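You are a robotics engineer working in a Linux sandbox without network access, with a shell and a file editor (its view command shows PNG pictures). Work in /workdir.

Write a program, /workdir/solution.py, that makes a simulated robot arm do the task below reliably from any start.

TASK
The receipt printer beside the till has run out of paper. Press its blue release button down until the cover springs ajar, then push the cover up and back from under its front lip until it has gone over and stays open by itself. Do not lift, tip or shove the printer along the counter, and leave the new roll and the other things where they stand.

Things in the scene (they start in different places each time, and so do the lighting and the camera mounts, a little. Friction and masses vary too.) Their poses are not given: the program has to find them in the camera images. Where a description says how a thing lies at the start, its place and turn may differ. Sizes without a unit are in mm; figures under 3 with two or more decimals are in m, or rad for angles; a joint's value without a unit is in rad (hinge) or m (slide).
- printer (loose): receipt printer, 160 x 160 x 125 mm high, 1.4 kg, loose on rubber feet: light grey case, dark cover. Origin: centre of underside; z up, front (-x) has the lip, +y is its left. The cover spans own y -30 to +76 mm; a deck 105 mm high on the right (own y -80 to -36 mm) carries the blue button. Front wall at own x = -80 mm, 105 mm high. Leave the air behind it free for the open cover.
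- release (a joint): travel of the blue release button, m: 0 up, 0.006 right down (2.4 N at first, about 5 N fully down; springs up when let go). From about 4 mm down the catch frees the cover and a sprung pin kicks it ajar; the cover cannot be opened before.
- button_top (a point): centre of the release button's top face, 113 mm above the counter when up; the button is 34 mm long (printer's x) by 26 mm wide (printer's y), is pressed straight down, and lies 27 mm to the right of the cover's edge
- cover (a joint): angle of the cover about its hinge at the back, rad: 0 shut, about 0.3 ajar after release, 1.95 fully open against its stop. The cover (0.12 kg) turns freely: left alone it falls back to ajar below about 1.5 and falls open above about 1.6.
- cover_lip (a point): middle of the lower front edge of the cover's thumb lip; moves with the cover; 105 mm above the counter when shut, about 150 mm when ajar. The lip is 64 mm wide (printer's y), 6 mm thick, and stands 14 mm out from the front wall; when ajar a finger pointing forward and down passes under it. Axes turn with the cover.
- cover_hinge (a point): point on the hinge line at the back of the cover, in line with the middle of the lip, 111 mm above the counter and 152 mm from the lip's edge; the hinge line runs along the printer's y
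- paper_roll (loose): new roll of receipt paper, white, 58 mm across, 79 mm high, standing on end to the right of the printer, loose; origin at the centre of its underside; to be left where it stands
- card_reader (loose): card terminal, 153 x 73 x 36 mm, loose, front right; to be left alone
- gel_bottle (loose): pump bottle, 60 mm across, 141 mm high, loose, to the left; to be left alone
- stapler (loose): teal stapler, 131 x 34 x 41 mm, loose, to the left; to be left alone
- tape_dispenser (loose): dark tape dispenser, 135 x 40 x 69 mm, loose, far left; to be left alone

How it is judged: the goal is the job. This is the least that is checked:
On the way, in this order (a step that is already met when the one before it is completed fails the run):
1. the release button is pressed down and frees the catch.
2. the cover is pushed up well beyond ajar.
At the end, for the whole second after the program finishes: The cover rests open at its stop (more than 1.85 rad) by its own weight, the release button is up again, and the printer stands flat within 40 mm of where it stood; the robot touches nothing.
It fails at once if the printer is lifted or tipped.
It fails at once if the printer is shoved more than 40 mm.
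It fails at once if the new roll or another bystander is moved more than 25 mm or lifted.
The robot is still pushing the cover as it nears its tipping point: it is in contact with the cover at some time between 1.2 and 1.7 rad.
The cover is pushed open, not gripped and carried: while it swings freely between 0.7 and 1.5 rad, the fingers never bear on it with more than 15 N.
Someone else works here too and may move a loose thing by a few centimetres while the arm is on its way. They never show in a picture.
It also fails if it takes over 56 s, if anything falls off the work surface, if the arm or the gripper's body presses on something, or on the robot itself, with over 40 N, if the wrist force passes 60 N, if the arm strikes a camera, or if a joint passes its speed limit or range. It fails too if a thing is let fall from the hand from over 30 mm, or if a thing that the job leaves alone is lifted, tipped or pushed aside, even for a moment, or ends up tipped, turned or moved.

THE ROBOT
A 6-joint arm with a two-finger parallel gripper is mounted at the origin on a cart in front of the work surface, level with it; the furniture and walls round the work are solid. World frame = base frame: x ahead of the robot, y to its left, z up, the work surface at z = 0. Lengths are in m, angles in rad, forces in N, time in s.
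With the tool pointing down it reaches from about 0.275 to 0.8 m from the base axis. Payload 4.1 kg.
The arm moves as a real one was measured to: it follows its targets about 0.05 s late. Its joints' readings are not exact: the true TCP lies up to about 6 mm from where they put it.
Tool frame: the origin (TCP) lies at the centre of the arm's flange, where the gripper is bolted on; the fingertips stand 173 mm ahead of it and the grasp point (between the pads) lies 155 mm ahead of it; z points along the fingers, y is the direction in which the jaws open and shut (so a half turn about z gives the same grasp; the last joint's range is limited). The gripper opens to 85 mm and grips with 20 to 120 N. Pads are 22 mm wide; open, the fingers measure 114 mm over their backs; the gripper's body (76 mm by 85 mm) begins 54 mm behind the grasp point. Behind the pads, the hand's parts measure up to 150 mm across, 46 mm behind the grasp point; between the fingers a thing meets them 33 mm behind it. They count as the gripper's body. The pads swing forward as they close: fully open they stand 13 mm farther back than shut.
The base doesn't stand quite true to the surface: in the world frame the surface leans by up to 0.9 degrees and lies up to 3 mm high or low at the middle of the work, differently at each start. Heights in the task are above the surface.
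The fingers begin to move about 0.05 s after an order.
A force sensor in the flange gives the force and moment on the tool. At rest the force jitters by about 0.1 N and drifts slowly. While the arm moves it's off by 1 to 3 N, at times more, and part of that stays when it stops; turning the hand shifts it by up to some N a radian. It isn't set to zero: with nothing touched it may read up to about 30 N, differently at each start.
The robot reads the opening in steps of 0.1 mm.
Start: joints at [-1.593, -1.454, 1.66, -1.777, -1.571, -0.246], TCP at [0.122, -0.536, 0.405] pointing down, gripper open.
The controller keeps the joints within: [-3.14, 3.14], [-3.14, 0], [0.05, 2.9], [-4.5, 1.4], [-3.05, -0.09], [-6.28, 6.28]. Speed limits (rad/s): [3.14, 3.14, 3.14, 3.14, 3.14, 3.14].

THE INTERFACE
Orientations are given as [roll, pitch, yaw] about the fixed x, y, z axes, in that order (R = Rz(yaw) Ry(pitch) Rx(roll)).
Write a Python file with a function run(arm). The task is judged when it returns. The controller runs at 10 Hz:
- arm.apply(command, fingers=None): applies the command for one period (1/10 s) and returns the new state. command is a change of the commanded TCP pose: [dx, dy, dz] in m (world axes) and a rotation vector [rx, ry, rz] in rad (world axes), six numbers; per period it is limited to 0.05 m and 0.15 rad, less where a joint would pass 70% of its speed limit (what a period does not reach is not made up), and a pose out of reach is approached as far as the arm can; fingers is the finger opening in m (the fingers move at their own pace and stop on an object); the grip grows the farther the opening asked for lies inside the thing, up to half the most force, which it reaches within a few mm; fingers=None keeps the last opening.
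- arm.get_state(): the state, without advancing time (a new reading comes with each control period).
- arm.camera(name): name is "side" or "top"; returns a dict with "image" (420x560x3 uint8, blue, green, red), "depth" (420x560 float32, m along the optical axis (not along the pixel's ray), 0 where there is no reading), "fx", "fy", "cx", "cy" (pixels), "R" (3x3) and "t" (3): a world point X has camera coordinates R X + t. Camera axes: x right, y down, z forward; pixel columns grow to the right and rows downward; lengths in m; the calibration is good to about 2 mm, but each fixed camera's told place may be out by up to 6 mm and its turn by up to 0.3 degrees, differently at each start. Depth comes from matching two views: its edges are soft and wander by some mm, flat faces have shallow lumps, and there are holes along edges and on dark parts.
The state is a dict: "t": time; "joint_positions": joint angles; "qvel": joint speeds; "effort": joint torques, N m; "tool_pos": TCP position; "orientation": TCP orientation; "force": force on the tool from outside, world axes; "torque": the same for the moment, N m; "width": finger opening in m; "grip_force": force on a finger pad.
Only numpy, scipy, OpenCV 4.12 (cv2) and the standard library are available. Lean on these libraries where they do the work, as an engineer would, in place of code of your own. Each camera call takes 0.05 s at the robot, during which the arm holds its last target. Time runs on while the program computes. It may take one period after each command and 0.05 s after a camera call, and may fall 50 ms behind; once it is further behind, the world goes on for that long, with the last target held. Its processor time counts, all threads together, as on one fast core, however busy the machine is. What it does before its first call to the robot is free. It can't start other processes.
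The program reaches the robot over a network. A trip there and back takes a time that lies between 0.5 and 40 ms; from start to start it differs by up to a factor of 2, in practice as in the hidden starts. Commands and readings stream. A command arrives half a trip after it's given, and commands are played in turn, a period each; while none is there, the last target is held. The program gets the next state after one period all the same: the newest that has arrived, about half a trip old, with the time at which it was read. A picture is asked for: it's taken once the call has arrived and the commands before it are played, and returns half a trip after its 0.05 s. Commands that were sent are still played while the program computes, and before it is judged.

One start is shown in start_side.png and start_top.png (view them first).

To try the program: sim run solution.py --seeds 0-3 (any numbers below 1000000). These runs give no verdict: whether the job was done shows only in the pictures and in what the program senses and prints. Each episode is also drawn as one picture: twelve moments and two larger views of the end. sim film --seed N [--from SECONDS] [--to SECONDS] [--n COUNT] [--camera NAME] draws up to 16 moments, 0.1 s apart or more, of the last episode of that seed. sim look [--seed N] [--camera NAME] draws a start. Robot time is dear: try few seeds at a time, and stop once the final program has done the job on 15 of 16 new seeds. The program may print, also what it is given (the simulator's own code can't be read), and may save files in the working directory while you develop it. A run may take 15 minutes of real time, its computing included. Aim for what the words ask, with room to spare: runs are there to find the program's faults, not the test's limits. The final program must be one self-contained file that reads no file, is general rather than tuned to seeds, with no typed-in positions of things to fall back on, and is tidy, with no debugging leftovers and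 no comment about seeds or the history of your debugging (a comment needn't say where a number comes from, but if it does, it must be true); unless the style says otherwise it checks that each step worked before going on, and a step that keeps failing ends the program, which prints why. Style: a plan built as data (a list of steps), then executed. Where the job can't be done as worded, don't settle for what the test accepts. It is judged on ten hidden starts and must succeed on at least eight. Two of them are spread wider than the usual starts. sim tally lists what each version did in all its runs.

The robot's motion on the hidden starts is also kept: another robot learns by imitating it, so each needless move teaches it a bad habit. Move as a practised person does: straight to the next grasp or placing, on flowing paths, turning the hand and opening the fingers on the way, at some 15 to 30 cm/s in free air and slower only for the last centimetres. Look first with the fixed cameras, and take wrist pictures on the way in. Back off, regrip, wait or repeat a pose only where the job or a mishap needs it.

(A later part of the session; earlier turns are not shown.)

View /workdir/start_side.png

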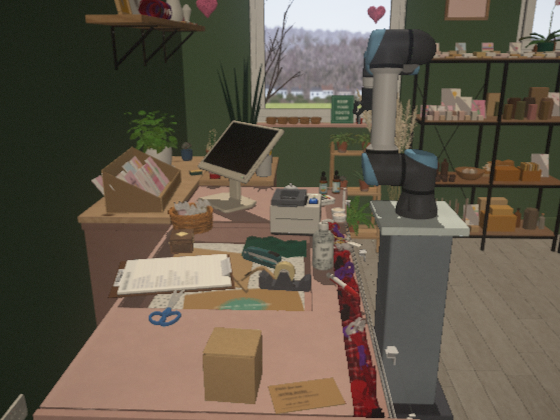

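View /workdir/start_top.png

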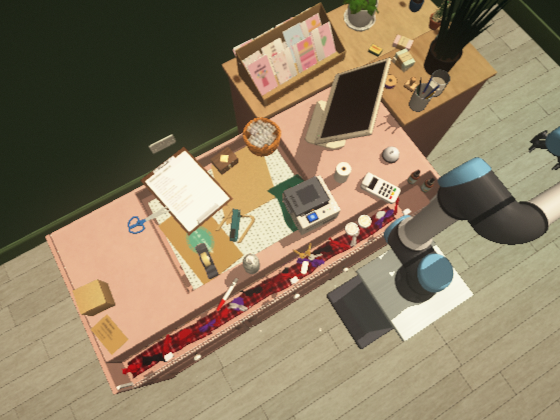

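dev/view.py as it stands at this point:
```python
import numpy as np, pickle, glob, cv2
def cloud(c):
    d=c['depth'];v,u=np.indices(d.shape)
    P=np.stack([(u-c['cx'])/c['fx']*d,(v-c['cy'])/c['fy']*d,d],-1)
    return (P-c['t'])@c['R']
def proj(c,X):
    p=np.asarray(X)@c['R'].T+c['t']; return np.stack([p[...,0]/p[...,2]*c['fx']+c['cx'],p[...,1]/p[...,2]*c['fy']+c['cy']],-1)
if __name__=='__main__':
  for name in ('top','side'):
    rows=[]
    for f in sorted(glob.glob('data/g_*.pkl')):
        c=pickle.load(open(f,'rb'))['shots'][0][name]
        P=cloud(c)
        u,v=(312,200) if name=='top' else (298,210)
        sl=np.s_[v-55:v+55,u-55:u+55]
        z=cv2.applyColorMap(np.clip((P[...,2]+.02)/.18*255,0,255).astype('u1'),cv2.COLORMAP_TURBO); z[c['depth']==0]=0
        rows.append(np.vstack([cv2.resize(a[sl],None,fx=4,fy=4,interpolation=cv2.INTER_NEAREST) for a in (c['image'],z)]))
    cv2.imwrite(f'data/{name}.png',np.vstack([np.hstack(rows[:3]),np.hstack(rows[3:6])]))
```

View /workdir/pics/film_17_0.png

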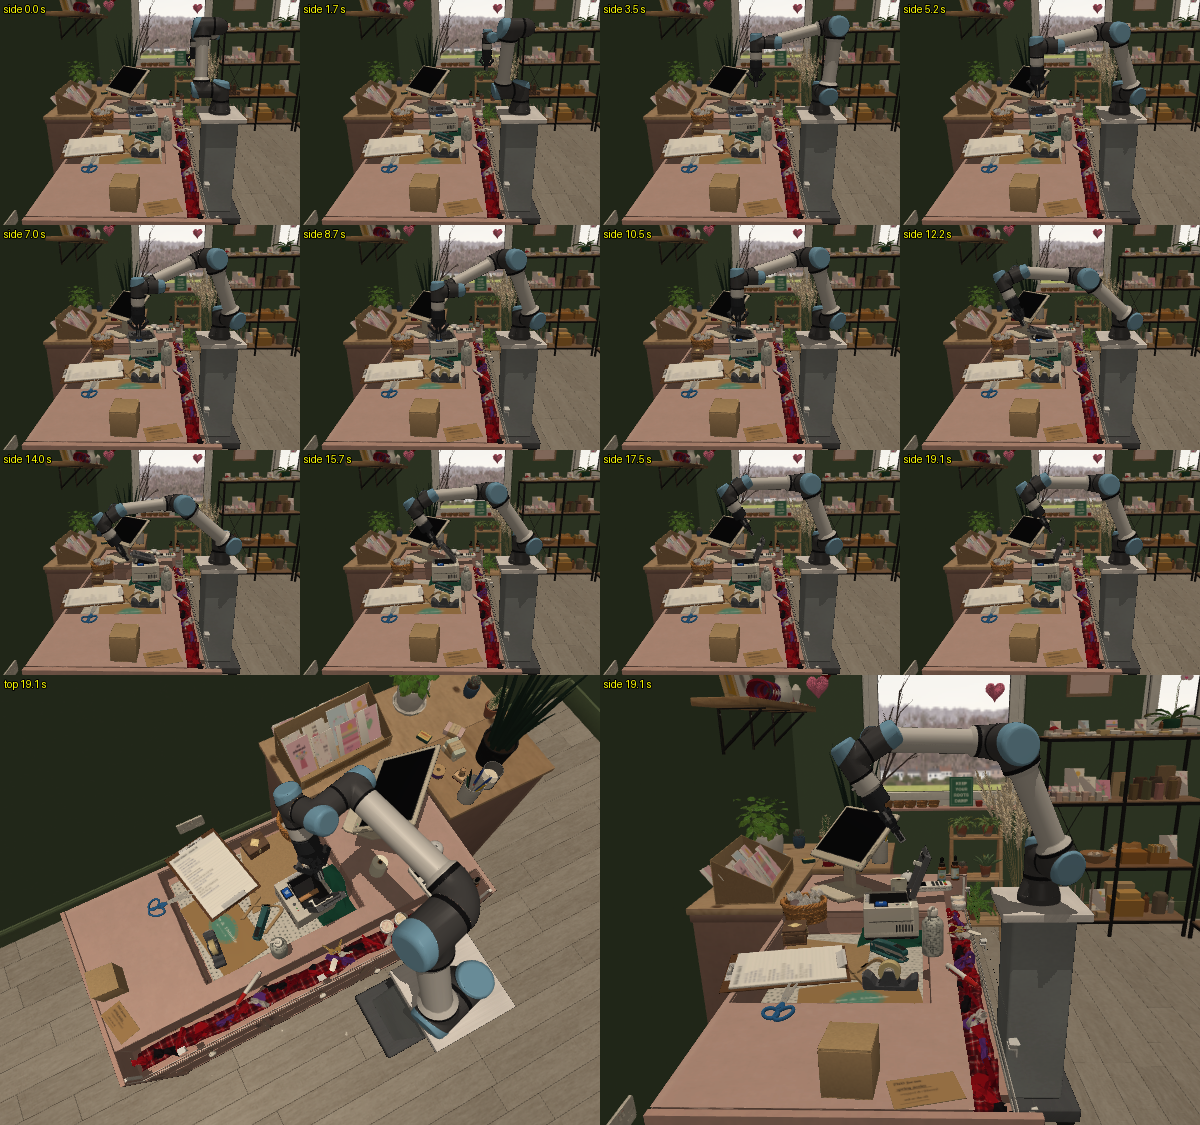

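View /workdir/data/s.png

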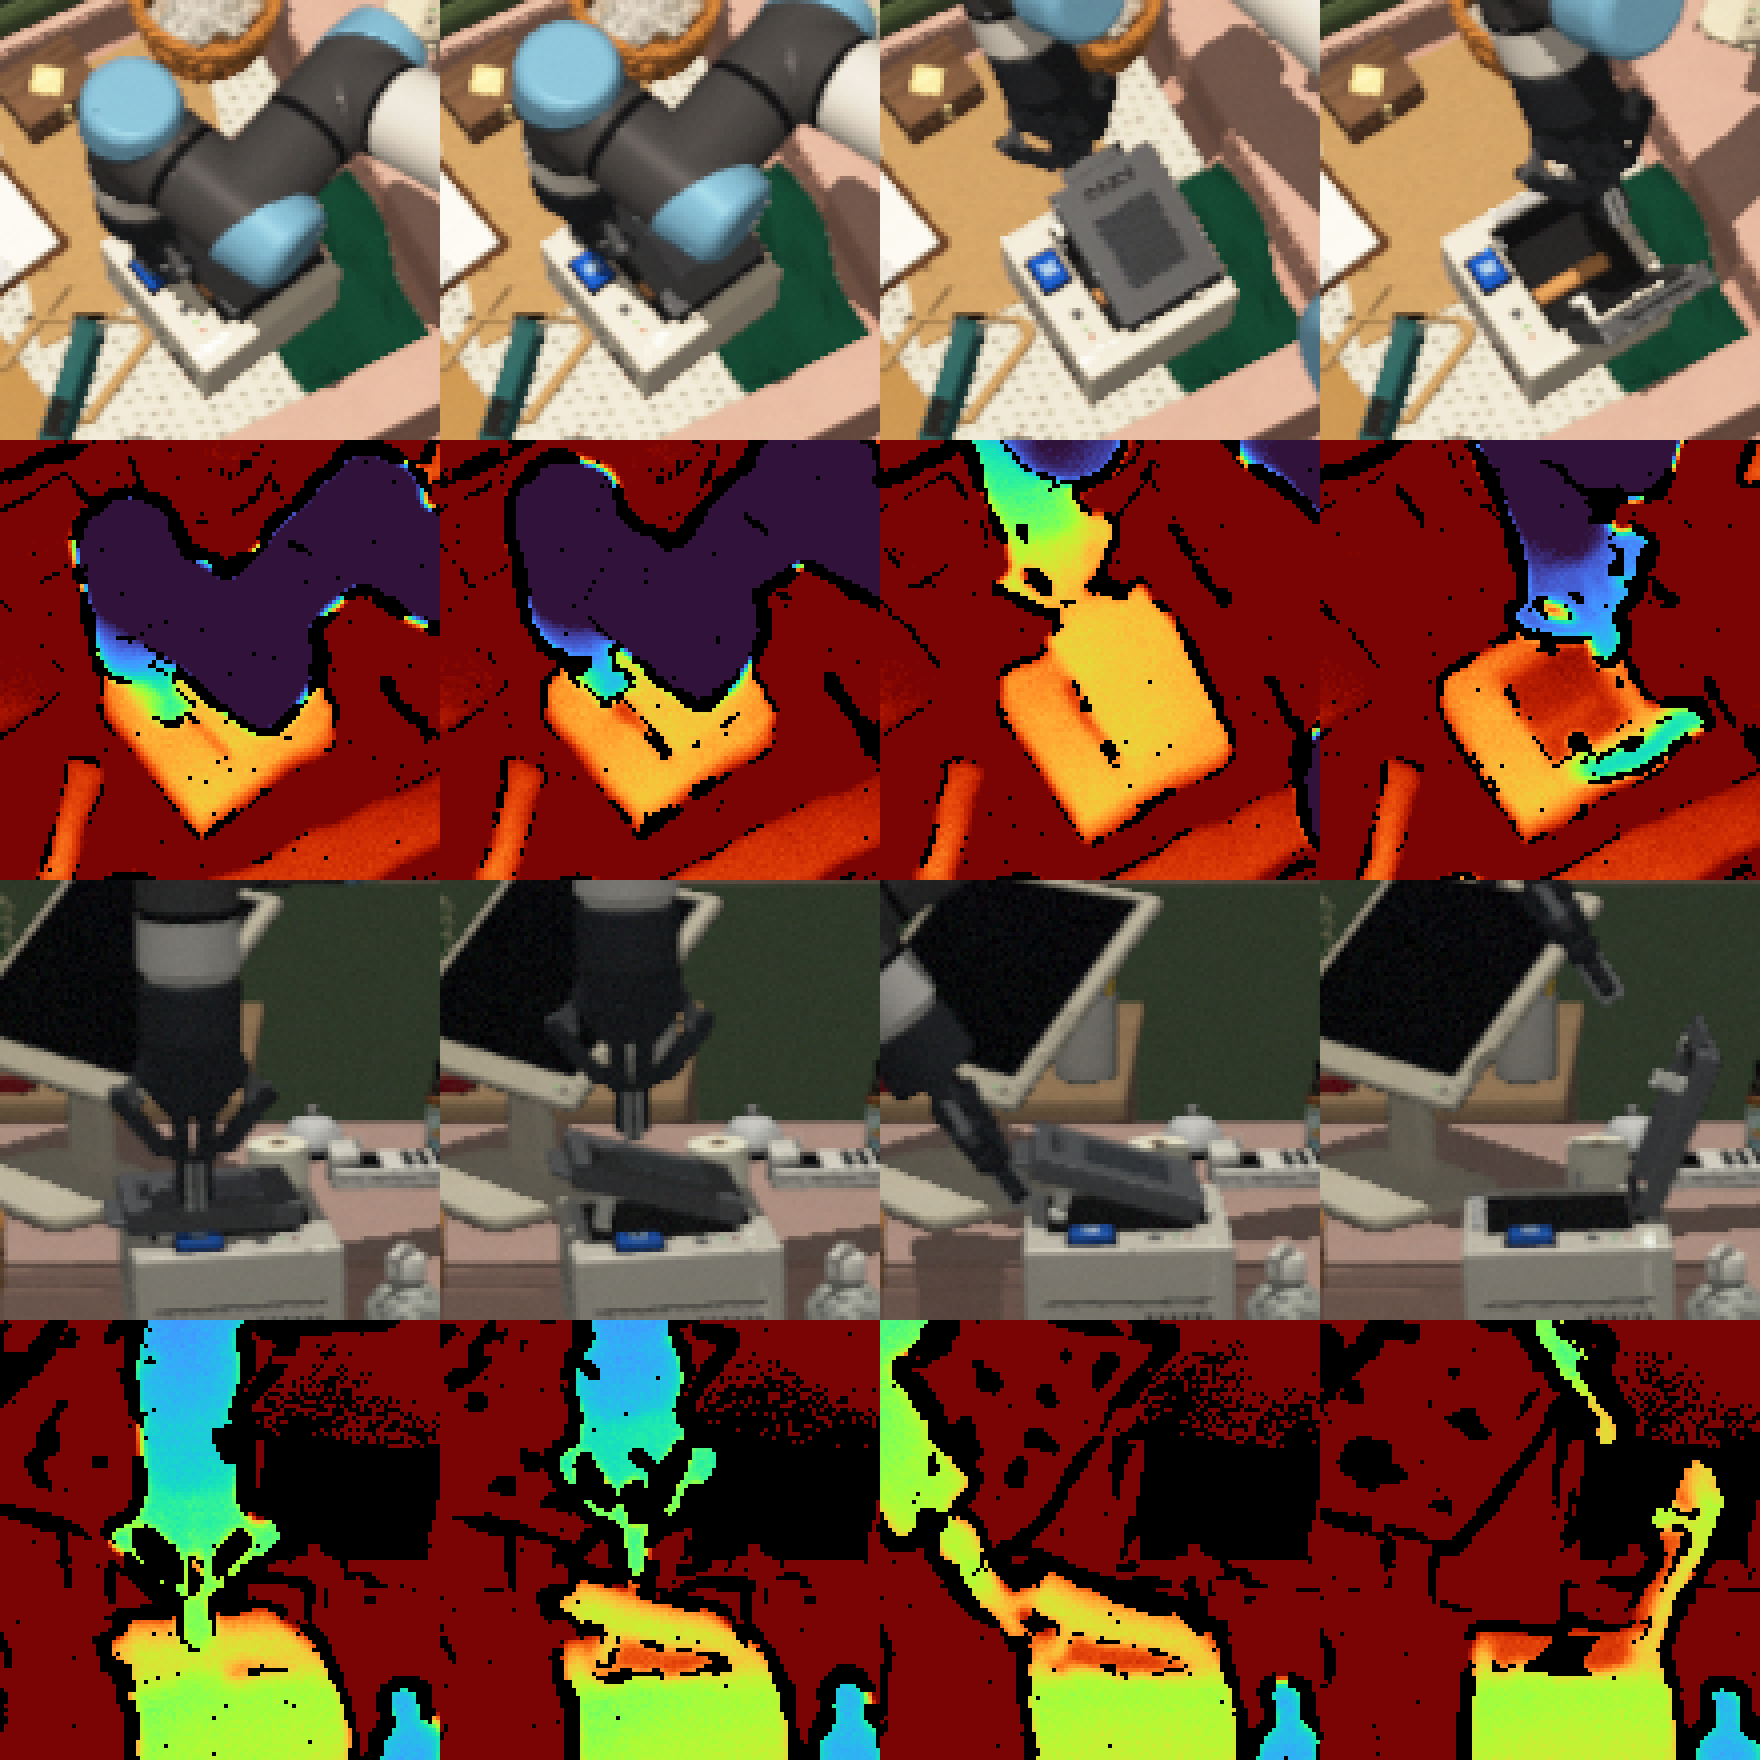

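```bash
cd /workdir; cat > dev/kin.py <<'E'
import sys; sys.path.insert(0,'dev')
from view import *
np.set_printoptions(precision=3,suppress=True,linewidth=160)
D=[.1625,0,0,.1333,.0997,.0996];A=[0,-.425,-.3922,0,0,0];AL=[np.pi/2,0,0,np.pi/2,-np.pi/2,0]
def fk(q):
    T=np.diag([-1.,-1,1,1]);out=[]
    for t,d,a,al in zip(q,D,A,AL):
        c,s,ca,sa=np.cos(t),np.sin(t),np.cos(al),np.sin(al)
        T=T@np.array([[c,-s*ca,s*sa,a*c],[s,c*ca,-c*sa,a*s],[0,sa,ca,d],[0,0,0,1]]);out.append(T)
    return out
if __name__=='__main__':
    from scipy.spatial.transform import Rotation as Ro
    L=pickle.load(open('data/p_526.pkl','rb'))
    for d in L['shots']:
        s=d['state'];T=fk(s['joint_positions'])[-1]
        print(d['tag'],s['t'],(T[:3,3]-s['tool_pos'])*1e3,(Ro.from_matrix(T[:3,:3]).inv()*Ro.from_euler('xyz',s['orientation'])).as_rotvec(),s['joint_positions'],s['force'],s['width'])
    s,f=L['states'][-1]; print(s['tool_pos']-f, L['shots'][-1]['state']['tool_pos']-f)
    im=np.zeros((1400,1800,3),'u1')
    for d in L['shots'][1:]:
        F=fk(d['state']['joint_positions'])
        for nm,col in(('top',(0,255,0)),('side',(0,128,255))):
            c=d[nm];P=cloud(c)[c['depth']>0]
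            for k,T in enumerate((F[5],F[3],F[2])):
                p=(P-T[:3,3])@T[:3,:3]; r=np.hypot(p[:,0],p[:,1]); m=(r<.1)&(abs(p[:,2])<.23)
                im[(700-p[m,2]*3000).astype(int),(k*600+300+(r[m]*3000)*(1 if nm=='top' else -1)).astype(int)]=col
    for i in range(40,1400,60): im[i,::5]=255
    for i in range(0,1800,60): im[::5,i]=255
    im[700]=255
    cv2.imwrite('data/arm.png',im)
    H=np.full((300,400),-1.)
    for f in sorted(glob.glob('data/g_*.pkl'))[:1]:
      for S in pickle.load(open(f,'rb'))['shots']:
        for nm in('top','side'):
            c=S[nm];P=cloud(c)[c['depth']>0]; i=((1.1-P[:,0])/.02).astype(int);j=((.3-P[:,1])/.02).astype(int); m=(i>=0)&(i<35)&(j>=0)&(j<35)&(P[:,2]<.8)
            np.maximum.at(H,(i[m],j[m]),P[m,2])
    print('    ',' '.join('%3d'%(30-2*j) for j in range(35)))
    for i in range(35): print('%3d '%(110-2*i),' '.join('%3d'%(h*100) if h>.02 else '  .' for h in H[i,:35]))
E
python3 dev/kin.py
```

View /workdir/data/arm.png

```text
start 0.15 [-0.698  0.12  -0.141] [-0.    -0.    -1.571] [-1.593 -1.453  1.66  -1.777 -1.571 -0.246] [  3.597   6.804 -11.318] 0.085374
high 5.025 [ 0.178 -0.685 -0.134] [ 0.     0.    -1.571] [ 0.4   -1.182  1.351 -1.74  -1.571  1.8  ] [  3.39    6.603 -11.652] 0.0
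hover 6.55 [ 0.169 -0.689 -0.17 ] [ 0.    -0.    -1.571] [ 0.401 -1.138  1.498 -1.931 -1.571  1.801] [  3.833   6.808 -10.759] 0.0
pressed 9.8 [ 0.163 -0.691 -0.183] [ 0.    -0.    -1.571] [ 0.4   -1.113  1.541 -2.    -1.571  1.8  ] [-1.237  4.669  0.689] 0.0
up 10.7667 [ 0.175 -0.686 -0.146] [ 0.    -0.    -1.571] [ 0.4   -1.176  1.409 -1.804 -1.571  1.8  ] [  3.54    6.814 -11.392] 0.0
front 14.0333 [ 0.316 -0.662 -0.02 ] [ 0.    -0.    -1.571] [ 0.233 -0.687  0.775 -1.105 -1.529  0.053] [-2.022  3.844 -8.248] 0.0
lip 14.9 [ 0.315 -0.662 -0.03 ] [ 0.     0.    -1.571] [ 0.235 -0.757  0.896 -1.158 -1.528  0.055] [ 4.733  4.574 -7.82 ] 0.0
end 16.9583 [ 0.327 -0.66  -0.027] [ 0.    -0.    -1.571] [ 0.25  -1.191  1.315 -1.142 -1.52   0.068] [-1.24   2.973 -9.031] 0.0
open 17.8167 [ 0.325 -0.66   0.005] [ 0.    -0.    -1.571] [ 0.247 -1.115  1.078 -0.98  -1.522  0.064] [-2.288  3.52  -9.044] 0.0
[-0.033 -0.015 -0.013] [-0.032 -0.015 -0.011]
      30  28  26  24  22  20  18  16  14  12  10   8   6   4   2   0  -2  -4  -6  -8 -10 -12 -14 -16 -18 -20 -22 -24 -26 -28 -30 -32 -34 -36 -38
110    .   .   .   .   .   .   .   3  16  16  18  18  18  18  18  14  14  14  14  12  12  13  13  13  14  13  14  14  13  13  14  12  10  68  68
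108    .   .   .   .   .   .   .   4  14  15  15  15  15  15  15  13  13  12  12  12  12  13  13  13  13  14  14  14  14  14  13  11  10   9   9
106    .   .   .   .   .   .   .   4  12  15  16  16  16  16  15  14  14  14  14  13  14  14  14  13  13  13  12  12  13  12  12  10   9   9   3
104    .   .   .   .   .   .   2   4  12  14  14  14  13  13  12  13  13  13  13  11  13  13  12  12  12  11  10   9  10   9  10   9   9   3   3
102    .   .   .   .   .   .   .   3  10  13  11  11  10  10   9  11  10  10   9   9   9   8   7   7   6   8   7   6   6   6   9   9   7   3   3
100    .   .   .   .   .   .   .   4   9  11   9   9   8   8   6   7   7   6   5   6   5   5   5   6   4   5   5   4   4   5   8   8   6   6   3
 98    .   .   .   .   .   .   .   4   6   9   9   7   5   5   5   5   5   5   5   5   5   6   5   5   5   6   5   6   6   7   8   7   5   4   4
 96    .   .   .   .   .   .   .   4   4   8   6   6   6   6   7   7   7   7   7   7   7   8   7   7   7   7   7   7   7   7   6   3   3   3   3
 94    .   .   .   .   .   .   2   4   4   8   8   8   7   8   8   7   7   7   8   8   8   7   3   3   3   5   3   3   3   4   4   4   3   3   3
 92    .   .   .   .   .   .   3   4   3   6   7   6   4   4   4   3   4   3   3   3   3   3   2   3   3   4   4   4   4   4   3   3   3   3   2
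 90    .   .   .   3   4   5   6   5   4   4   4   3   4   4   3   3   3   3   3   3   3   3   3   2   4   6   6   5   6   6   5   5   4   4   7
 88    .   .   5   6   8   8   7   6   5   5   5   .   .   .   2   .   .   .   .   .   .   .   .   6   9   9   8   .   .   9   8   8   9   8   6
 86    2   5   6   9  10   9   9   7   6   3   .   .   .   .   .   .   .   .   .   .   .   .   4  11  13  12  12  11  11  10   .   4   8   2   7
 84    3   5   7   9  10  10   8   7   7   5   .   .   .   .   .   .   .   .   .   2   2   3  13  14  15  15  16  16  15   6  13  11  13  12   .
 82    3   5   7  10  10  10   8   7   7   6   4   .   .   .   .   .   .   .   2   .   4  13  15  16  17  18  17  18  17   .  15   .   2   .   .
 80    3   6   7   8   9   9   9   8   7   5   .   .   .   .   .   .   .   2   2   6  13  15  16  18  19  20  20  20  19  19  19  16  19   .   .
 78    3   5   8   8   9  10   9   7   7   2   4   4   2   .   2   2   2   2   5  14  15  16  18  19  20  21  22  22  22  22   3  21  20  20  17
 76    .   .   7   8   9   9   9   7   6   .   .   .   .   .   2   2   2  11  14  15  16  18  19  20  21  22  23  25  25  25  24  23  21  20   8
 74    .   .   .   7   6   7   6   5   .   .   .   .   .   2   3   4   9  14  16  16  18  19  21  21  23  24  26  27  27  27  27  26  22  12   5
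 72    .   .   .   .   .   .   .   .   2   3   .   .   .   2   4   8  13  16  17  18  19  20  21  22  24  25  26  28  29  29  29  27  10  26  26
 70    .   .   .   .   .   .   3   5   6   5   2   2   6   3  11  14  16  17  18  19  20  22  22  24  26  26  28  29  29  29  26  27   3   3   3
 68    .   2   2   3   .   8   9   9  10   9   7   7   6  12  14  15  17  18  19  20  22  23  23  25  27  28  29  30  29  27   .   .   3   3   3
 66    .   8   9   9  10  12  12  11  11  10   8   7  13  14  15  17  18  19  21  22  23  24  25  27  28  29  29  29  27   3   2   .   3   3   3
 64    8  11  11  12  13  13  13  12  11  10   6   2  14  16  16  18  20  21  23  24  25  26  27  28  29  30  29  27   8   .   .   .   2   3   3
 62    3  12  13  13  13  13  13  13  12  11   7   3   .  17  18  20  21  23  24  25  26  27  28  29  29  29  13   .   .   7   .   .   5   6   7
 60    2  13  13  13  14  13  13  13  11  11   8   4   7  17  19  21  23  24  25  26  28  28  29  30  29   .  13   .   .  11  11   .   9   9   8
 58    .  12  13  14  14  13  13  13  12  11   9   5   2   .  20  22  24  26  26  28  28  29  29  29  15   .  15  15  15  14  14  12  11   9  11
 56    .  11  13  14  13  13  13  13  12  12   9   8   7   7   .  23  26  27  27  29  29  29  27   .  18   .  16  18   .   .  15   .   2   3   3
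 54    .   8  13  14  14  13  13  13  13  11  11   6   8   7   4   5  26  28  29  29  29  27   .  22  21   .   .   .  20   .   .   .   .   .  17
 52    .   .  13  14  14  14  14  13  13  11  11   3   7   7   8   7   6  29  29  29  27  26   .   .   2   2   2   2   .   .   .   .   .   .   .
 50    .   .  11  13  13  13  13  13   9   8   6   7   7   8   8   8   7   5   5   .   .   .   .   2   2   4   4   3   .   .   .   .   .   .   .
 48    .   .   .   .   .   .   .   .   .   .   .   6   6   8   9   8   5   5   .   .   .   .   2   2   3   4   4   4   .   .   .   .   .   .   .
 46    .   .   .   .   .   .   .   .   .   .   .   .   .   7   8   6   .   .   .   .   .   .   .   .   3   4   4   3   .   .   .   .   .   .   .
 44    .   .   .   .   .   .   .   .   .   .   .   .   .   .   .   .   .   .   .   .   .   .   .   .   .   .   .   .   .   .   .   .   .   .   .
 42    .   .   .   .   .   .   .   .   .   .   .   .   .   .   .   .   .   .   2   3   3   3   .   .   .   .   .   .   .   .   .   .   .   .   .
```

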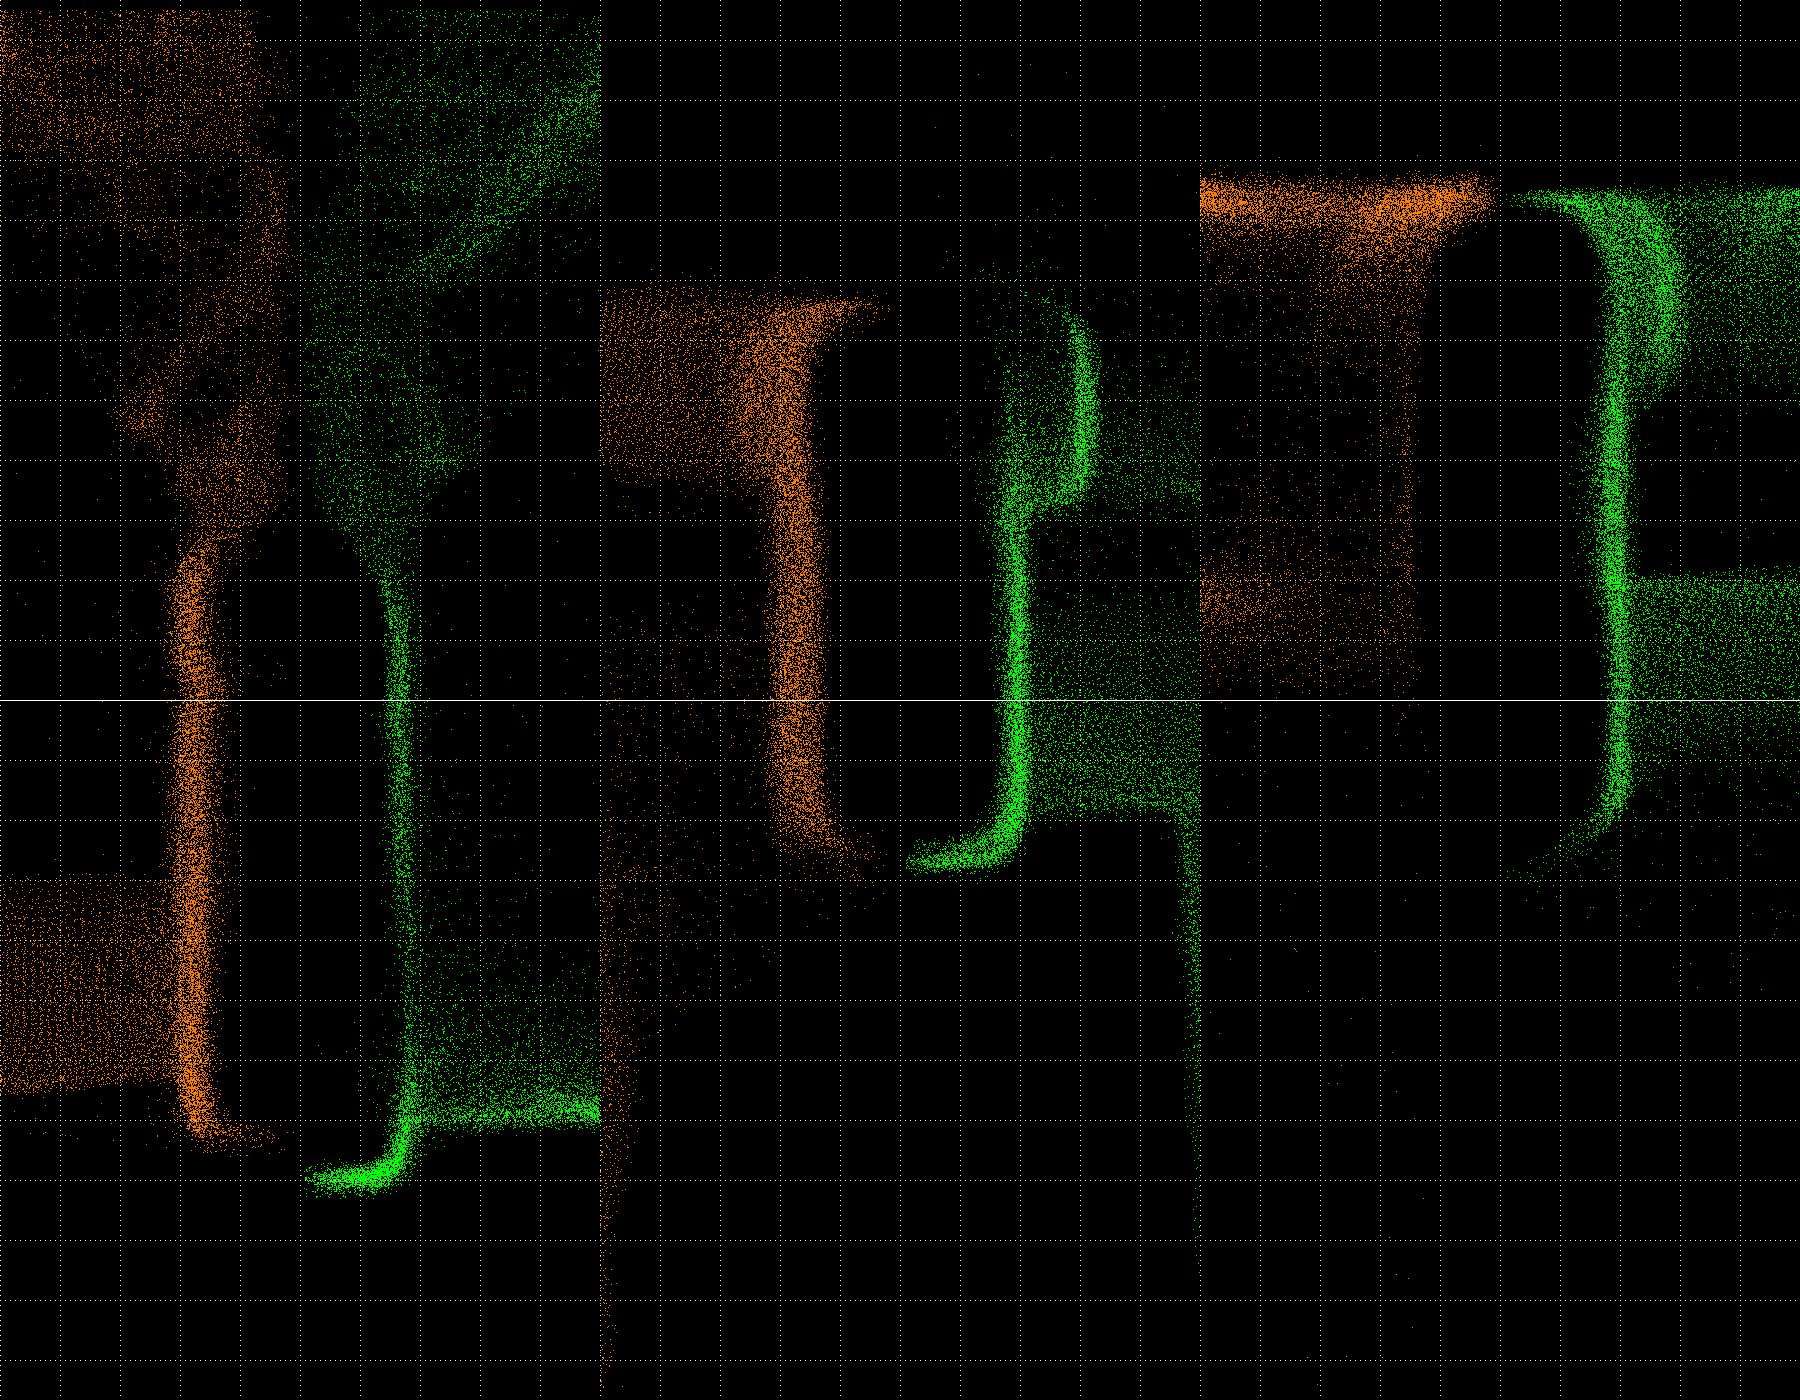

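```bash
cd /workdir; python3 - <<'E'
import pickle,numpy as np
np.set_printoptions(precision=2,suppress=True,linewidth=170)
L=pickle.load(open('data/p_526.pkl','rb'))
prev=None
for s,f in L['states']:
    if not 7.5<s['t']<9.6 and (s['t']>4 or int(s['t']*10)%3==0): print('%.2f'%s['t'],(s['tool_pos']-f)*1e3,(f-prev)*1e3 if prev is not None else '',s['qvel'],s['force'])
    prev=f
E
```

```text
0.67 [-1.99 -4.29  0.  ] [ 2.95  6.37 -0.1 ] [ 0.05 -0.13  0.14 -0.02 -0.    0.06] [  3.03   6.59 -11.04]
0.97 [-4.   -8.71  0.11] [ 6.04 13.04 -0.21] [ 0.12 -0.26  0.28 -0.02  0.    0.13] [  2.3    5.6  -12.22]
1.27 [ -5.67 -12.39   0.21] [ 8.62 18.62 -0.3 ] [ 0.21 -0.36  0.35  0.01  0.    0.22] [  2.84   6.56 -11.46]
1.57 [ -6.97 -15.38   0.3 ] [10.71 23.13 -0.37] [ 0.33 -0.42  0.35  0.07  0.    0.34] [  2.52   6.44 -11.35]
1.87 [ -7.92 -17.65   0.33] [12.29 26.55 -0.42] [ 0.52 -0.4   0.28  0.12  0.    0.53] [  4.12   6.15 -11.4 ]
2.17 [ -8.55 -19.2    0.37] [13.37 28.89 -0.46] [ 0.76 -0.26  0.16  0.1   0.    0.77] [  2.73   6.37 -11.99]
2.47 [ -8.94 -20.12   0.42] [13.96 30.15 -0.48] [ 0.98 -0.01  0.02 -0.01  0.    0.99] [  3.52   6.83 -11.21]
2.77 [ -9.06 -20.3    0.43] [14.04 30.33 -0.48] [ 1.03  0.28 -0.15 -0.13 -0.    1.03] [  4.91   8.3  -12.91]
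3.07 [ -8.84 -19.74   0.48] [13.62 29.43 -0.47] [ 0.87  0.46 -0.3  -0.16 -0.    0.88] [  3.37   7.07 -10.91]
3.37 [ -8.26 -18.38   0.44] [12.71 27.45 -0.44] [ 0.66  0.51 -0.43 -0.09 -0.    0.66] [  3.47   4.94 -11.53]
3.67 [ -7.34 -16.3    0.36] [11.29 24.39 -0.39] [ 0.46  0.49 -0.49 -0.   -0.    0.47] [  2.93   6.27 -11.67]
3.97 [ -6.11 -13.46   0.25] [ 9.37 20.24 -0.32] [ 0.32  0.43 -0.49  0.07 -0.    0.32] [  3.33   6.4  -11.99]
4.07 [ -5.62 -12.36   0.23] [ 8.62 18.62 -0.3 ] [ 0.27  0.4  -0.48  0.08 -0.    0.28] [ 3.69  5.84 -9.84]
4.17 [ -5.09 -11.2    0.2 ] [ 7.81 16.88 -0.27] [ 0.24  0.37 -0.45  0.09 -0.    0.24] [  3.38   4.99 -11.42]
4.27 [-4.54 -9.94  0.15] [ 6.95 15.02 -0.24] [ 0.2   0.33 -0.42  0.09 -0.    0.21] [  3.87   5.68 -10.95]
4.37 [-3.94 -8.61  0.1 ] [ 6.04 13.04 -0.21] [ 0.17  0.29 -0.38  0.09 -0.    0.17] [  2.75   6.82 -11.88]
4.47 [-3.31 -7.19  0.08] [ 5.06 10.94 -0.17] [ 0.14  0.25 -0.33  0.08 -0.    0.14] [  3.63   7.41 -12.03]
4.57 [-2.63 -5.72  0.06] [ 4.03  8.72 -0.14] [ 0.11  0.2  -0.27  0.07 -0.    0.11] [  4.21   6.78 -11.84]
4.67 [-1.93 -4.14  0.01] [ 2.95  6.37 -0.1 ] [ 0.08  0.15 -0.21  0.06  0.    0.08] [  3.65   5.9  -11.94]
4.77 [-1.19 -2.52  0.04] [ 1.81  3.91 -0.06] [ 0.05  0.1  -0.13  0.04 -0.    0.05] [  3.08   5.83 -11.32]
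4.87 [-0.4  -0.79 -0.03] [ 0.62  1.33 -0.02] [ 0.02  0.04 -0.05  0.02 -0.    0.02] [  3.67   6.26 -11.25]
5.39 [0.06 0.01 1.62] [-0.07 -0.02 -2.22] [ 0.    0.01  0.04 -0.05  0.   -0.  ] [  3.45   6.84 -11.14]
5.49 [0.13 0.07 4.23] [-0.2  -0.05 -6.03] [ 0.    0.02  0.12 -0.14  0.   -0.  ] [  3.74   6.23 -10.03]
5.59 [0.22 0.08 6.15] [-0.29 -0.08 -8.88] [ 0.    0.04  0.18 -0.21 -0.    0.  ] [  2.82   7.29 -10.04]
5.69 [0.27 0.08 7.33] [ -0.35  -0.09 -10.79] [ 0.    0.05  0.21 -0.26  0.    0.  ] [ 4.03  6.85 -9.68]
5.79 [0.31 0.07 7.86] [ -0.38  -0.1  -11.74] [ 0.    0.06  0.22 -0.28 -0.    0.  ] [  4.16   5.84 -10.2 ]
5.89 [0.29 0.08 7.81] [ -0.38  -0.1  -11.74] [ 0.    0.07  0.21 -0.28 -0.    0.  ] [  3.79   5.64 -10.12]
5.99 [0.26 0.07 7.11] [ -0.35  -0.09 -10.79] [ 0.    0.07  0.19 -0.26  0.    0.  ] [  4.66   7.64 -10.66]
6.09 [0.21 0.05 5.78] [-0.29 -0.08 -8.88] [ 0.    0.06  0.15 -0.22  0.   -0.  ] [  4.19   7.25 -11.43]
6.19 [0.12 0.03 3.81] [-0.2  -0.05 -6.03] [ 0.    0.05  0.1  -0.15 -0.    0.  ] [  3.63   6.09 -11.08]
6.29 [0.05 0.01 1.27] [-0.07 -0.02 -2.22] [ 0.    0.02  0.04 -0.06 -0.    0.  ] [  3.3    6.4  -11.06]
6.39 [ 0.01 -0.01 -0.18] [0. 0. 0.] [ 0.  0.  0. -0. -0. -0.] [  3.97   6.71 -10.98]
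6.84 [0.02 0.02 0.63] [ 0.   -0.03 -0.83] [ 0.    0.01  0.01 -0.02  0.   -0.  ] [  3.86   6.91 -10.75]
6.94 [0.01 0.05 1.48] [ 0.01 -0.07 -2.08] [-0.    0.02  0.03 -0.04  0.   -0.  ] [  3.7    6.99 -10.49]
7.04 [0.03 0.05 1.85] [ 0.01 -0.09 -2.71] [-0.    0.02  0.04 -0.06 -0.   -0.  ] [  3.7    6.59 -10.62]
7.14 [0.   0.05 1.83] [ 0.01 -0.09 -2.71] [-0.    0.02  0.04 -0.06 -0.   -0.  ] [  3.62   7.23 -10.07]
7.24 [0.01 0.03 1.36] [ 0.01 -0.07 -2.08] [-0.    0.02  0.03 -0.05 -0.   -0.  ] [  4.22   7.19 -11.54]
7.34 [-0.01  0.03  0.47] [ 0.   -0.03 -0.83] [-0.    0.01  0.01 -0.02 -0.    0.  ] [  4.06   6.34 -11.14]
7.44 [ 0.01 -0.01 -0.08] [0. 0. 0.] [-0.  0.  0. -0.  0. -0.] [  3.7    6.61 -11.16]
9.64 [-0.07  0.05  1.01] [0. 0. 0.] [ 0. -0.  0.  0.  0.  0.] [-1.08  4.46  0.77]
9.90 [-0.08  0.01 -1.88] [0.   0.   3.61] [-0.   -0.02 -0.04  0.07  0.   -0.  ] [ 1.99  6.57 -7.35]
10.00 [-0.01  0.01 -6.32] [0.   0.   9.52] [-0.   -0.08 -0.12  0.21 -0.    0.  ] [  3.68   7.61 -10.59]
10.10 [ 0.02 -0.01 -9.21] [ 0.    0.   13.45] [ 0.   -0.12 -0.19  0.3   0.   -0.  ] [  4.51   6.77 -11.95]
10.20 [  0.06   0.02 -10.42] [ 0.    0.   15.42] [-0.   -0.13 -0.23  0.36 -0.    0.  ] [  3.23   7.59 -12.71]
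10.30 [  0.07   0.03 -10.25] [ 0.    0.   15.42] [ 0.   -0.11 -0.25  0.36  0.    0.  ] [  3.99   6.26 -11.03]
10.40 [ 0.05  0.02 -8.78] [ 0.    0.   13.45] [-0.   -0.09 -0.23  0.32 -0.    0.  ] [  3.4    7.42 -10.98]
10.50 [ 0.03  0.04 -6.04] [0.   0.   9.52] [-0.   -0.06 -0.17  0.24  0.   -0.  ] [  3.95   6.43 -10.33]
10.60 [ 0.01  0.03 -1.95] [0.   0.   3.61] [ 0.   -0.02 -0.07  0.1  -0.    0.  ] [  4.28   6.53 -10.68]
10.87 [-0.89  0.38  0.01] [ 1.26 -0.5  -0.  ] [-0.02  0.02 -0.03  0.03  0.03 -0.1 ] [  3.27   6.72 -11.44]
10.97 [-2.51  1.02  0.05] [ 3.64 -1.41 -0.02] [-0.05  0.06 -0.09  0.1   0.09 -0.3 ] [  3.69   7.18 -11.68]
11.07 [-3.97  1.53  0.13] [ 5.83 -2.15 -0.07] [-0.08  0.1  -0.16  0.17  0.14 -0.48] [  3.38   7.03 -11.87]
11.17 [-5.28  1.89  0.09] [ 7.85 -2.69 -0.18] [-0.11  0.14 -0.23  0.24  0.17 -0.65] [  1.55   7.45 -11.76]
11.27 [-6.5   2.1   0.29] [ 9.68 -3.   -0.34] [-0.13  0.18 -0.31  0.32  0.2  -0.79] [  1.87   7.04 -10.6 ]
11.37 [-7.54  2.11  0.48] [11.31 -3.08 -0.56] [-0.13  0.24 -0.39  0.41  0.21 -0.91] [  1.77   6.36 -10.98]
11.47 [-8.44  2.    0.66] [12.7  -2.92 -0.83] [-0.13  0.29 -0.48  0.49  0.2  -1.01] [  1.42   6.57 -12.54]
11.57 [-9.16  1.74  0.88] [13.83 -2.55 -1.13] [-0.13  0.35 -0.58  0.58  0.18 -1.08] [  0.77   7.14 -11.08]
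11.67 [-9.66  1.37  1.1 ] [14.65 -1.99 -1.44] [-0.11  0.4  -0.68  0.67  0.15 -1.13] [  0.82   5.82 -10.03]
11.77 [-9.95  0.9   1.31] [15.14 -1.3  -1.74] [-0.1   0.46 -0.78  0.74  0.11 -1.16] [  0.25   5.78 -10.46]
11.87 [-9.99  0.37  1.54] [15.28 -0.53 -2.02] [-0.08  0.52 -0.89  0.81  0.06 -1.16] [ -1.41   5.97 -10.37]
11.97 [-9.82 -0.15  1.67] [15.08  0.25 -2.24] [-0.06  0.58 -1.    0.86  0.01 -1.15] [ -0.13   5.64 -10.85]
12.07 [-9.37 -0.67  1.78] [14.55  1.   -2.39] [-0.04  0.64 -1.12  0.92 -0.03 -1.11] [ -0.23   5.57 -10.31]
12.17 [-8.75 -1.09  1.9 ] [13.71  1.64 -2.46] [-0.02  0.71 -1.28  0.98 -0.07 -1.06] [ -1.14   5.13 -10.97]
12.27 [-7.9  -1.37  1.92] [12.62  2.14 -2.44] [-0.01  0.82 -1.51  1.07 -0.1  -0.98] [-1.72  5.77 -9.95]
12.37 [-6.69 -1.36  2.19] [11.32  2.46 -2.33] [ 0.    1.09 -2.11  1.35 -0.12 -0.9 ] [ -1.26   5.51 -10.07]
12.47 [-7.95 -2.61  1.02] [ 9.86  2.58 -2.14] [-0.    0.93 -1.79  1.12 -0.13 -0.81] [-1.64  6.02 -8.31]
12.57 [-14.36  -6.14  -3.64] [ 8.27  2.5  -1.88] [ 0.    0.17  0.02  0.2  -0.12 -0.7 ] [-0.38  6.96 -7.01]
12.67 [-21.49  -9.65  -8.39] [ 6.59  2.22 -1.55] [ 0.    0.02 -0.    0.1  -0.11 -0.57] [-2.25  3.65 -9.09]
12.77 [-26.96 -12.34  -9.95] [ 4.83  1.77 -1.17] [ 0.    0.03  0.    0.08 -0.09 -0.43] [-1.8   3.96 -8.62]
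12.87 [-30.29 -14.12 -11.64] [ 2.98  1.15 -0.74] [ 0.    0.02  0.    0.05 -0.06 -0.28] [-1.88  3.46 -8.7 ]
12.97 [-31.52 -14.83 -12.79] [ 1.03  0.41 -0.26] [ 0.    0.01 -0.    0.02 -0.02 -0.11] [-1.23  3.19 -8.16]
13.07 [-30.43 -13.42  -9.98] [-0.98 -2.04 -2.8 ] [-0.02 -0.5   1.03 -0.58 -0.01 -0.02] [-0.67  4.21 -7.6 ]
13.17 [-29.38 -11.03  -6.09] [-2.58 -5.39 -7.39] [-0.05 -0.62  1.41 -0.78 -0.03 -0.04] [-1.73  4.05 -7.53]
13.27 [-28.87  -9.6   -3.85] [ -3.65  -7.62 -10.44] [-0.07 -0.54  1.3  -0.76 -0.04 -0.06] [-2.12  4.59 -8.5 ]
13.37 [-28.65  -8.92  -2.79] [ -4.18  -8.73 -11.97] [-0.09 -0.43  1.13 -0.69 -0.05 -0.07] [-1.16  4.15 -9.07]
13.47 [-28.55  -8.91  -2.78] [ -4.18  -8.73 -11.97] [-0.09 -0.34  0.92 -0.61 -0.06 -0.08] [ 2.6   4.77 -5.98]
13.57 [-28.93  -9.78  -3.74] [ -3.65  -7.62 -10.44] [-0.08 -0.24  0.72 -0.47 -0.04 -0.07] [ 2.5   6.77 -7.82]
13.67 [-29.72 -11.29  -5.96] [-2.58 -5.39 -7.39] [-0.06 -0.15  0.47 -0.32 -0.03 -0.05] [ 2.71  6.62 -8.02]
13.77 [-30.89 -13.62  -8.84] [-0.98 -2.04 -2.8 ] [-0.03 -0.05  0.2  -0.11 -0.02 -0.02] [-2.22  3.04 -8.48]
13.87 [-31.59 -15.04 -11.08] [-0.  0.  0.] [-0.   -0.    0.01 -0.01 -0.   -0.  ] [-2.05  3.44 -8.45]
14.13 [-30.53 -14.68 -11.29] [-1.62 -0.28  0.19] [ 0.   -0.05  0.09 -0.04 -0.   -0.  ] [-1.72  3.73 -8.68]
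14.23 [-28.84 -14.41 -11.48] [-4.05 -0.7   0.46] [ 0.   -0.13  0.22 -0.09  0.    0.  ] [-1.67  3.48 -8.78]
14.33 [-28.03 -14.31 -11.54] [-5.27 -0.91  0.6 ] [ 0.   -0.17  0.29 -0.12  0.    0.  ] [-1.18  3.35 -8.58]
14.43 [-28.06 -14.31 -11.5 ] [-5.27 -0.91  0.6 ] [ 0.   -0.17  0.29 -0.12  0.    0.  ] [-1.37  3.35 -9.78]
14.53 [-28.92 -14.41 -11.29] [-4.05 -0.7   0.46] [ 0.   -0.13  0.22 -0.09  0.    0.  ] [-1.16  3.56 -8.53]
14.63 [-30.35 -14.7  -10.89] [-1.62 -0.28  0.19] [-0.   -0.06  0.09 -0.05  0.    0.  ] [ 4.94  4.23 -7.83]
14.73 [-31.37 -14.9  -10.55] [0. 0. 0.] [-0.   -0.    0.01 -0.   -0.   -0.  ] [ 4.68  4.56 -7.79]
15.00 [-28.97 -14.6  -19.28] [-3.54 -0.61 11.61] [ 0.   -0.13 -0.02  0.17  0.    0.  ] [  3.84   5.05 -10.19]
15.10 [-28.31 -14.41 -18.5 ] [-4.44 -0.77 11.29] [ 0.   -0.18  0.01  0.16 -0.    0.  ] [ 4.22  5.35 -6.57]
15.20 [-27.77 -14.3  -17.91] [-5.32 -0.92 10.89] [ 0.01 -0.19  0.06  0.14  0.01  0.  ] [ 4.45  5.17 -6.94]
15.30 [-27.32 -14.15 -17.67] [-6.16 -1.06 10.43] [ 0.01 -0.21  0.1   0.12  0.01  0.  ] [ 1.54  5.28 -8.  ]
15.40 [-26.87 -14.02 -17.41] [-6.96 -1.2   9.89] [ 0.01 -0.23  0.14  0.09  0.    0.01] [ 0.58  4.42 -7.76]
15.50 [-26.41 -13.96 -17.14] [-7.72 -1.33  9.3 ] [ 0.01 -0.24  0.18  0.07  0.    0.01] [-0.44  3.57 -8.54]
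15.60 [-25.97 -13.89 -16.75] [-8.42 -1.45  8.64] [ 0.01 -0.26  0.21  0.05  0.    0.01] [-0.49  3.11 -9.14]
15.70 [-25.53 -13.81 -16.27] [-9.08 -1.57  7.93] [ 0.01 -0.27  0.24  0.03  0.01  0.01] [-1.02  3.82 -8.96]
15.80 [-25.14 -13.75 -15.76] [-9.67 -1.67  7.17] [ 0.01 -0.28  0.27  0.01  0.    0.01] [-0.82  4.17 -9.25]
15.90 [-25.53 -13.81 -14.72] [-9.11 -1.57  5.69] [ 0.01 -0.26  0.27 -0.01  0.01  0.01] [-0.67  3.84 -9.49]
16.00 [-25.43 -13.79 -14.14] [-9.27 -1.6   4.79] [ 0.01 -0.26  0.29 -0.03  0.01  0.01] [-1.24  3.63 -8.34]
16.10 [-25.18 -13.77 -13.63] [-9.62 -1.66  4.02] [ 0.01 -0.26  0.3  -0.04  0.01  0.01] [-0.54  3.46 -9.16]
16.20 [-24.99 -13.74 -13.14] [-9.9  -1.71  3.23] [ 0.01 -0.26  0.32 -0.06  0.    0.01] [-1.35  2.95 -9.71]
16.30 [-24.85 -13.72 -12.58] [-10.13  -1.75   2.41] [ 0.01 -0.26  0.34 -0.07  0.01  0.01] [-0.95  2.58 -9.31]
16.40 [-24.74 -13.71 -12.06] [-10.29  -1.78   1.59] [ 0.01 -0.26  0.35 -0.09  0.01  0.01] [-2.36  2.6  -8.55]
16.50 [-24.7  -13.68 -11.47] [-10.38  -1.79   0.75] [ 0.01 -0.26  0.36 -0.1   0.01  0.01] [-1.1   3.51 -8.56]
16.60 [-24.68 -13.68 -10.88] [-10.4  -1.8  -0.1] [ 0.01 -0.25  0.37 -0.12  0.01  0.01] [-1.7   3.1  -8.65]
16.70 [-24.71 -13.68 -10.35] [-10.36  -1.79  -0.94] [ 0.01 -0.25  0.37 -0.13  0.01  0.01] [-2.    4.12 -8.84]
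16.80 [-31.81 -14.81 -10.84] [0. 0. 0.] [ 0.   -0.02  0.03 -0.02 -0.    0.  ] [-1.89  3.23 -8.96]
17.06 [-32.81 -15.12 -12.98] [1.78 0.31 2.79] [-0.    0.03 -0.11  0.08  0.    0.  ] [-1.33  2.97 -8.85]
17.16 [-34.7  -15.41 -15.98] [4.6  0.79 7.19] [-0.01  0.09 -0.3   0.21 -0.   -0.  ] [-2.44  3.9  -9.05]
17.26 [-35.78 -15.56 -17.73] [6.29 1.09 9.83] [-0.01  0.13 -0.44  0.3  -0.   -0.01] [-2.11  2.87 -9.55]
17.36 [-36.12 -15.65 -18.16] [ 6.85  1.18 10.71] [-0.01  0.16 -0.5   0.34 -0.   -0.01] [-2.54  2.62 -9.71]
17.46 [-35.72 -15.59 -17.49] [6.29 1.09 9.83] [-0.01  0.16 -0.48  0.33 -0.   -0.01] [-1.93  3.31 -9.92]
17.56 [-34.57 -15.44 -15.71] [4.6  0.79 7.19] [-0.01  0.13 -0.38  0.25 -0.   -0.  ] [ -2.31   4.06 -10.49]
17.66 [-32.7  -15.1  -12.68] [1.78 0.31 2.79] [-0.    0.06 -0.16  0.11 -0.   -0.  ] [-2.24  3.77 -8.72]
```

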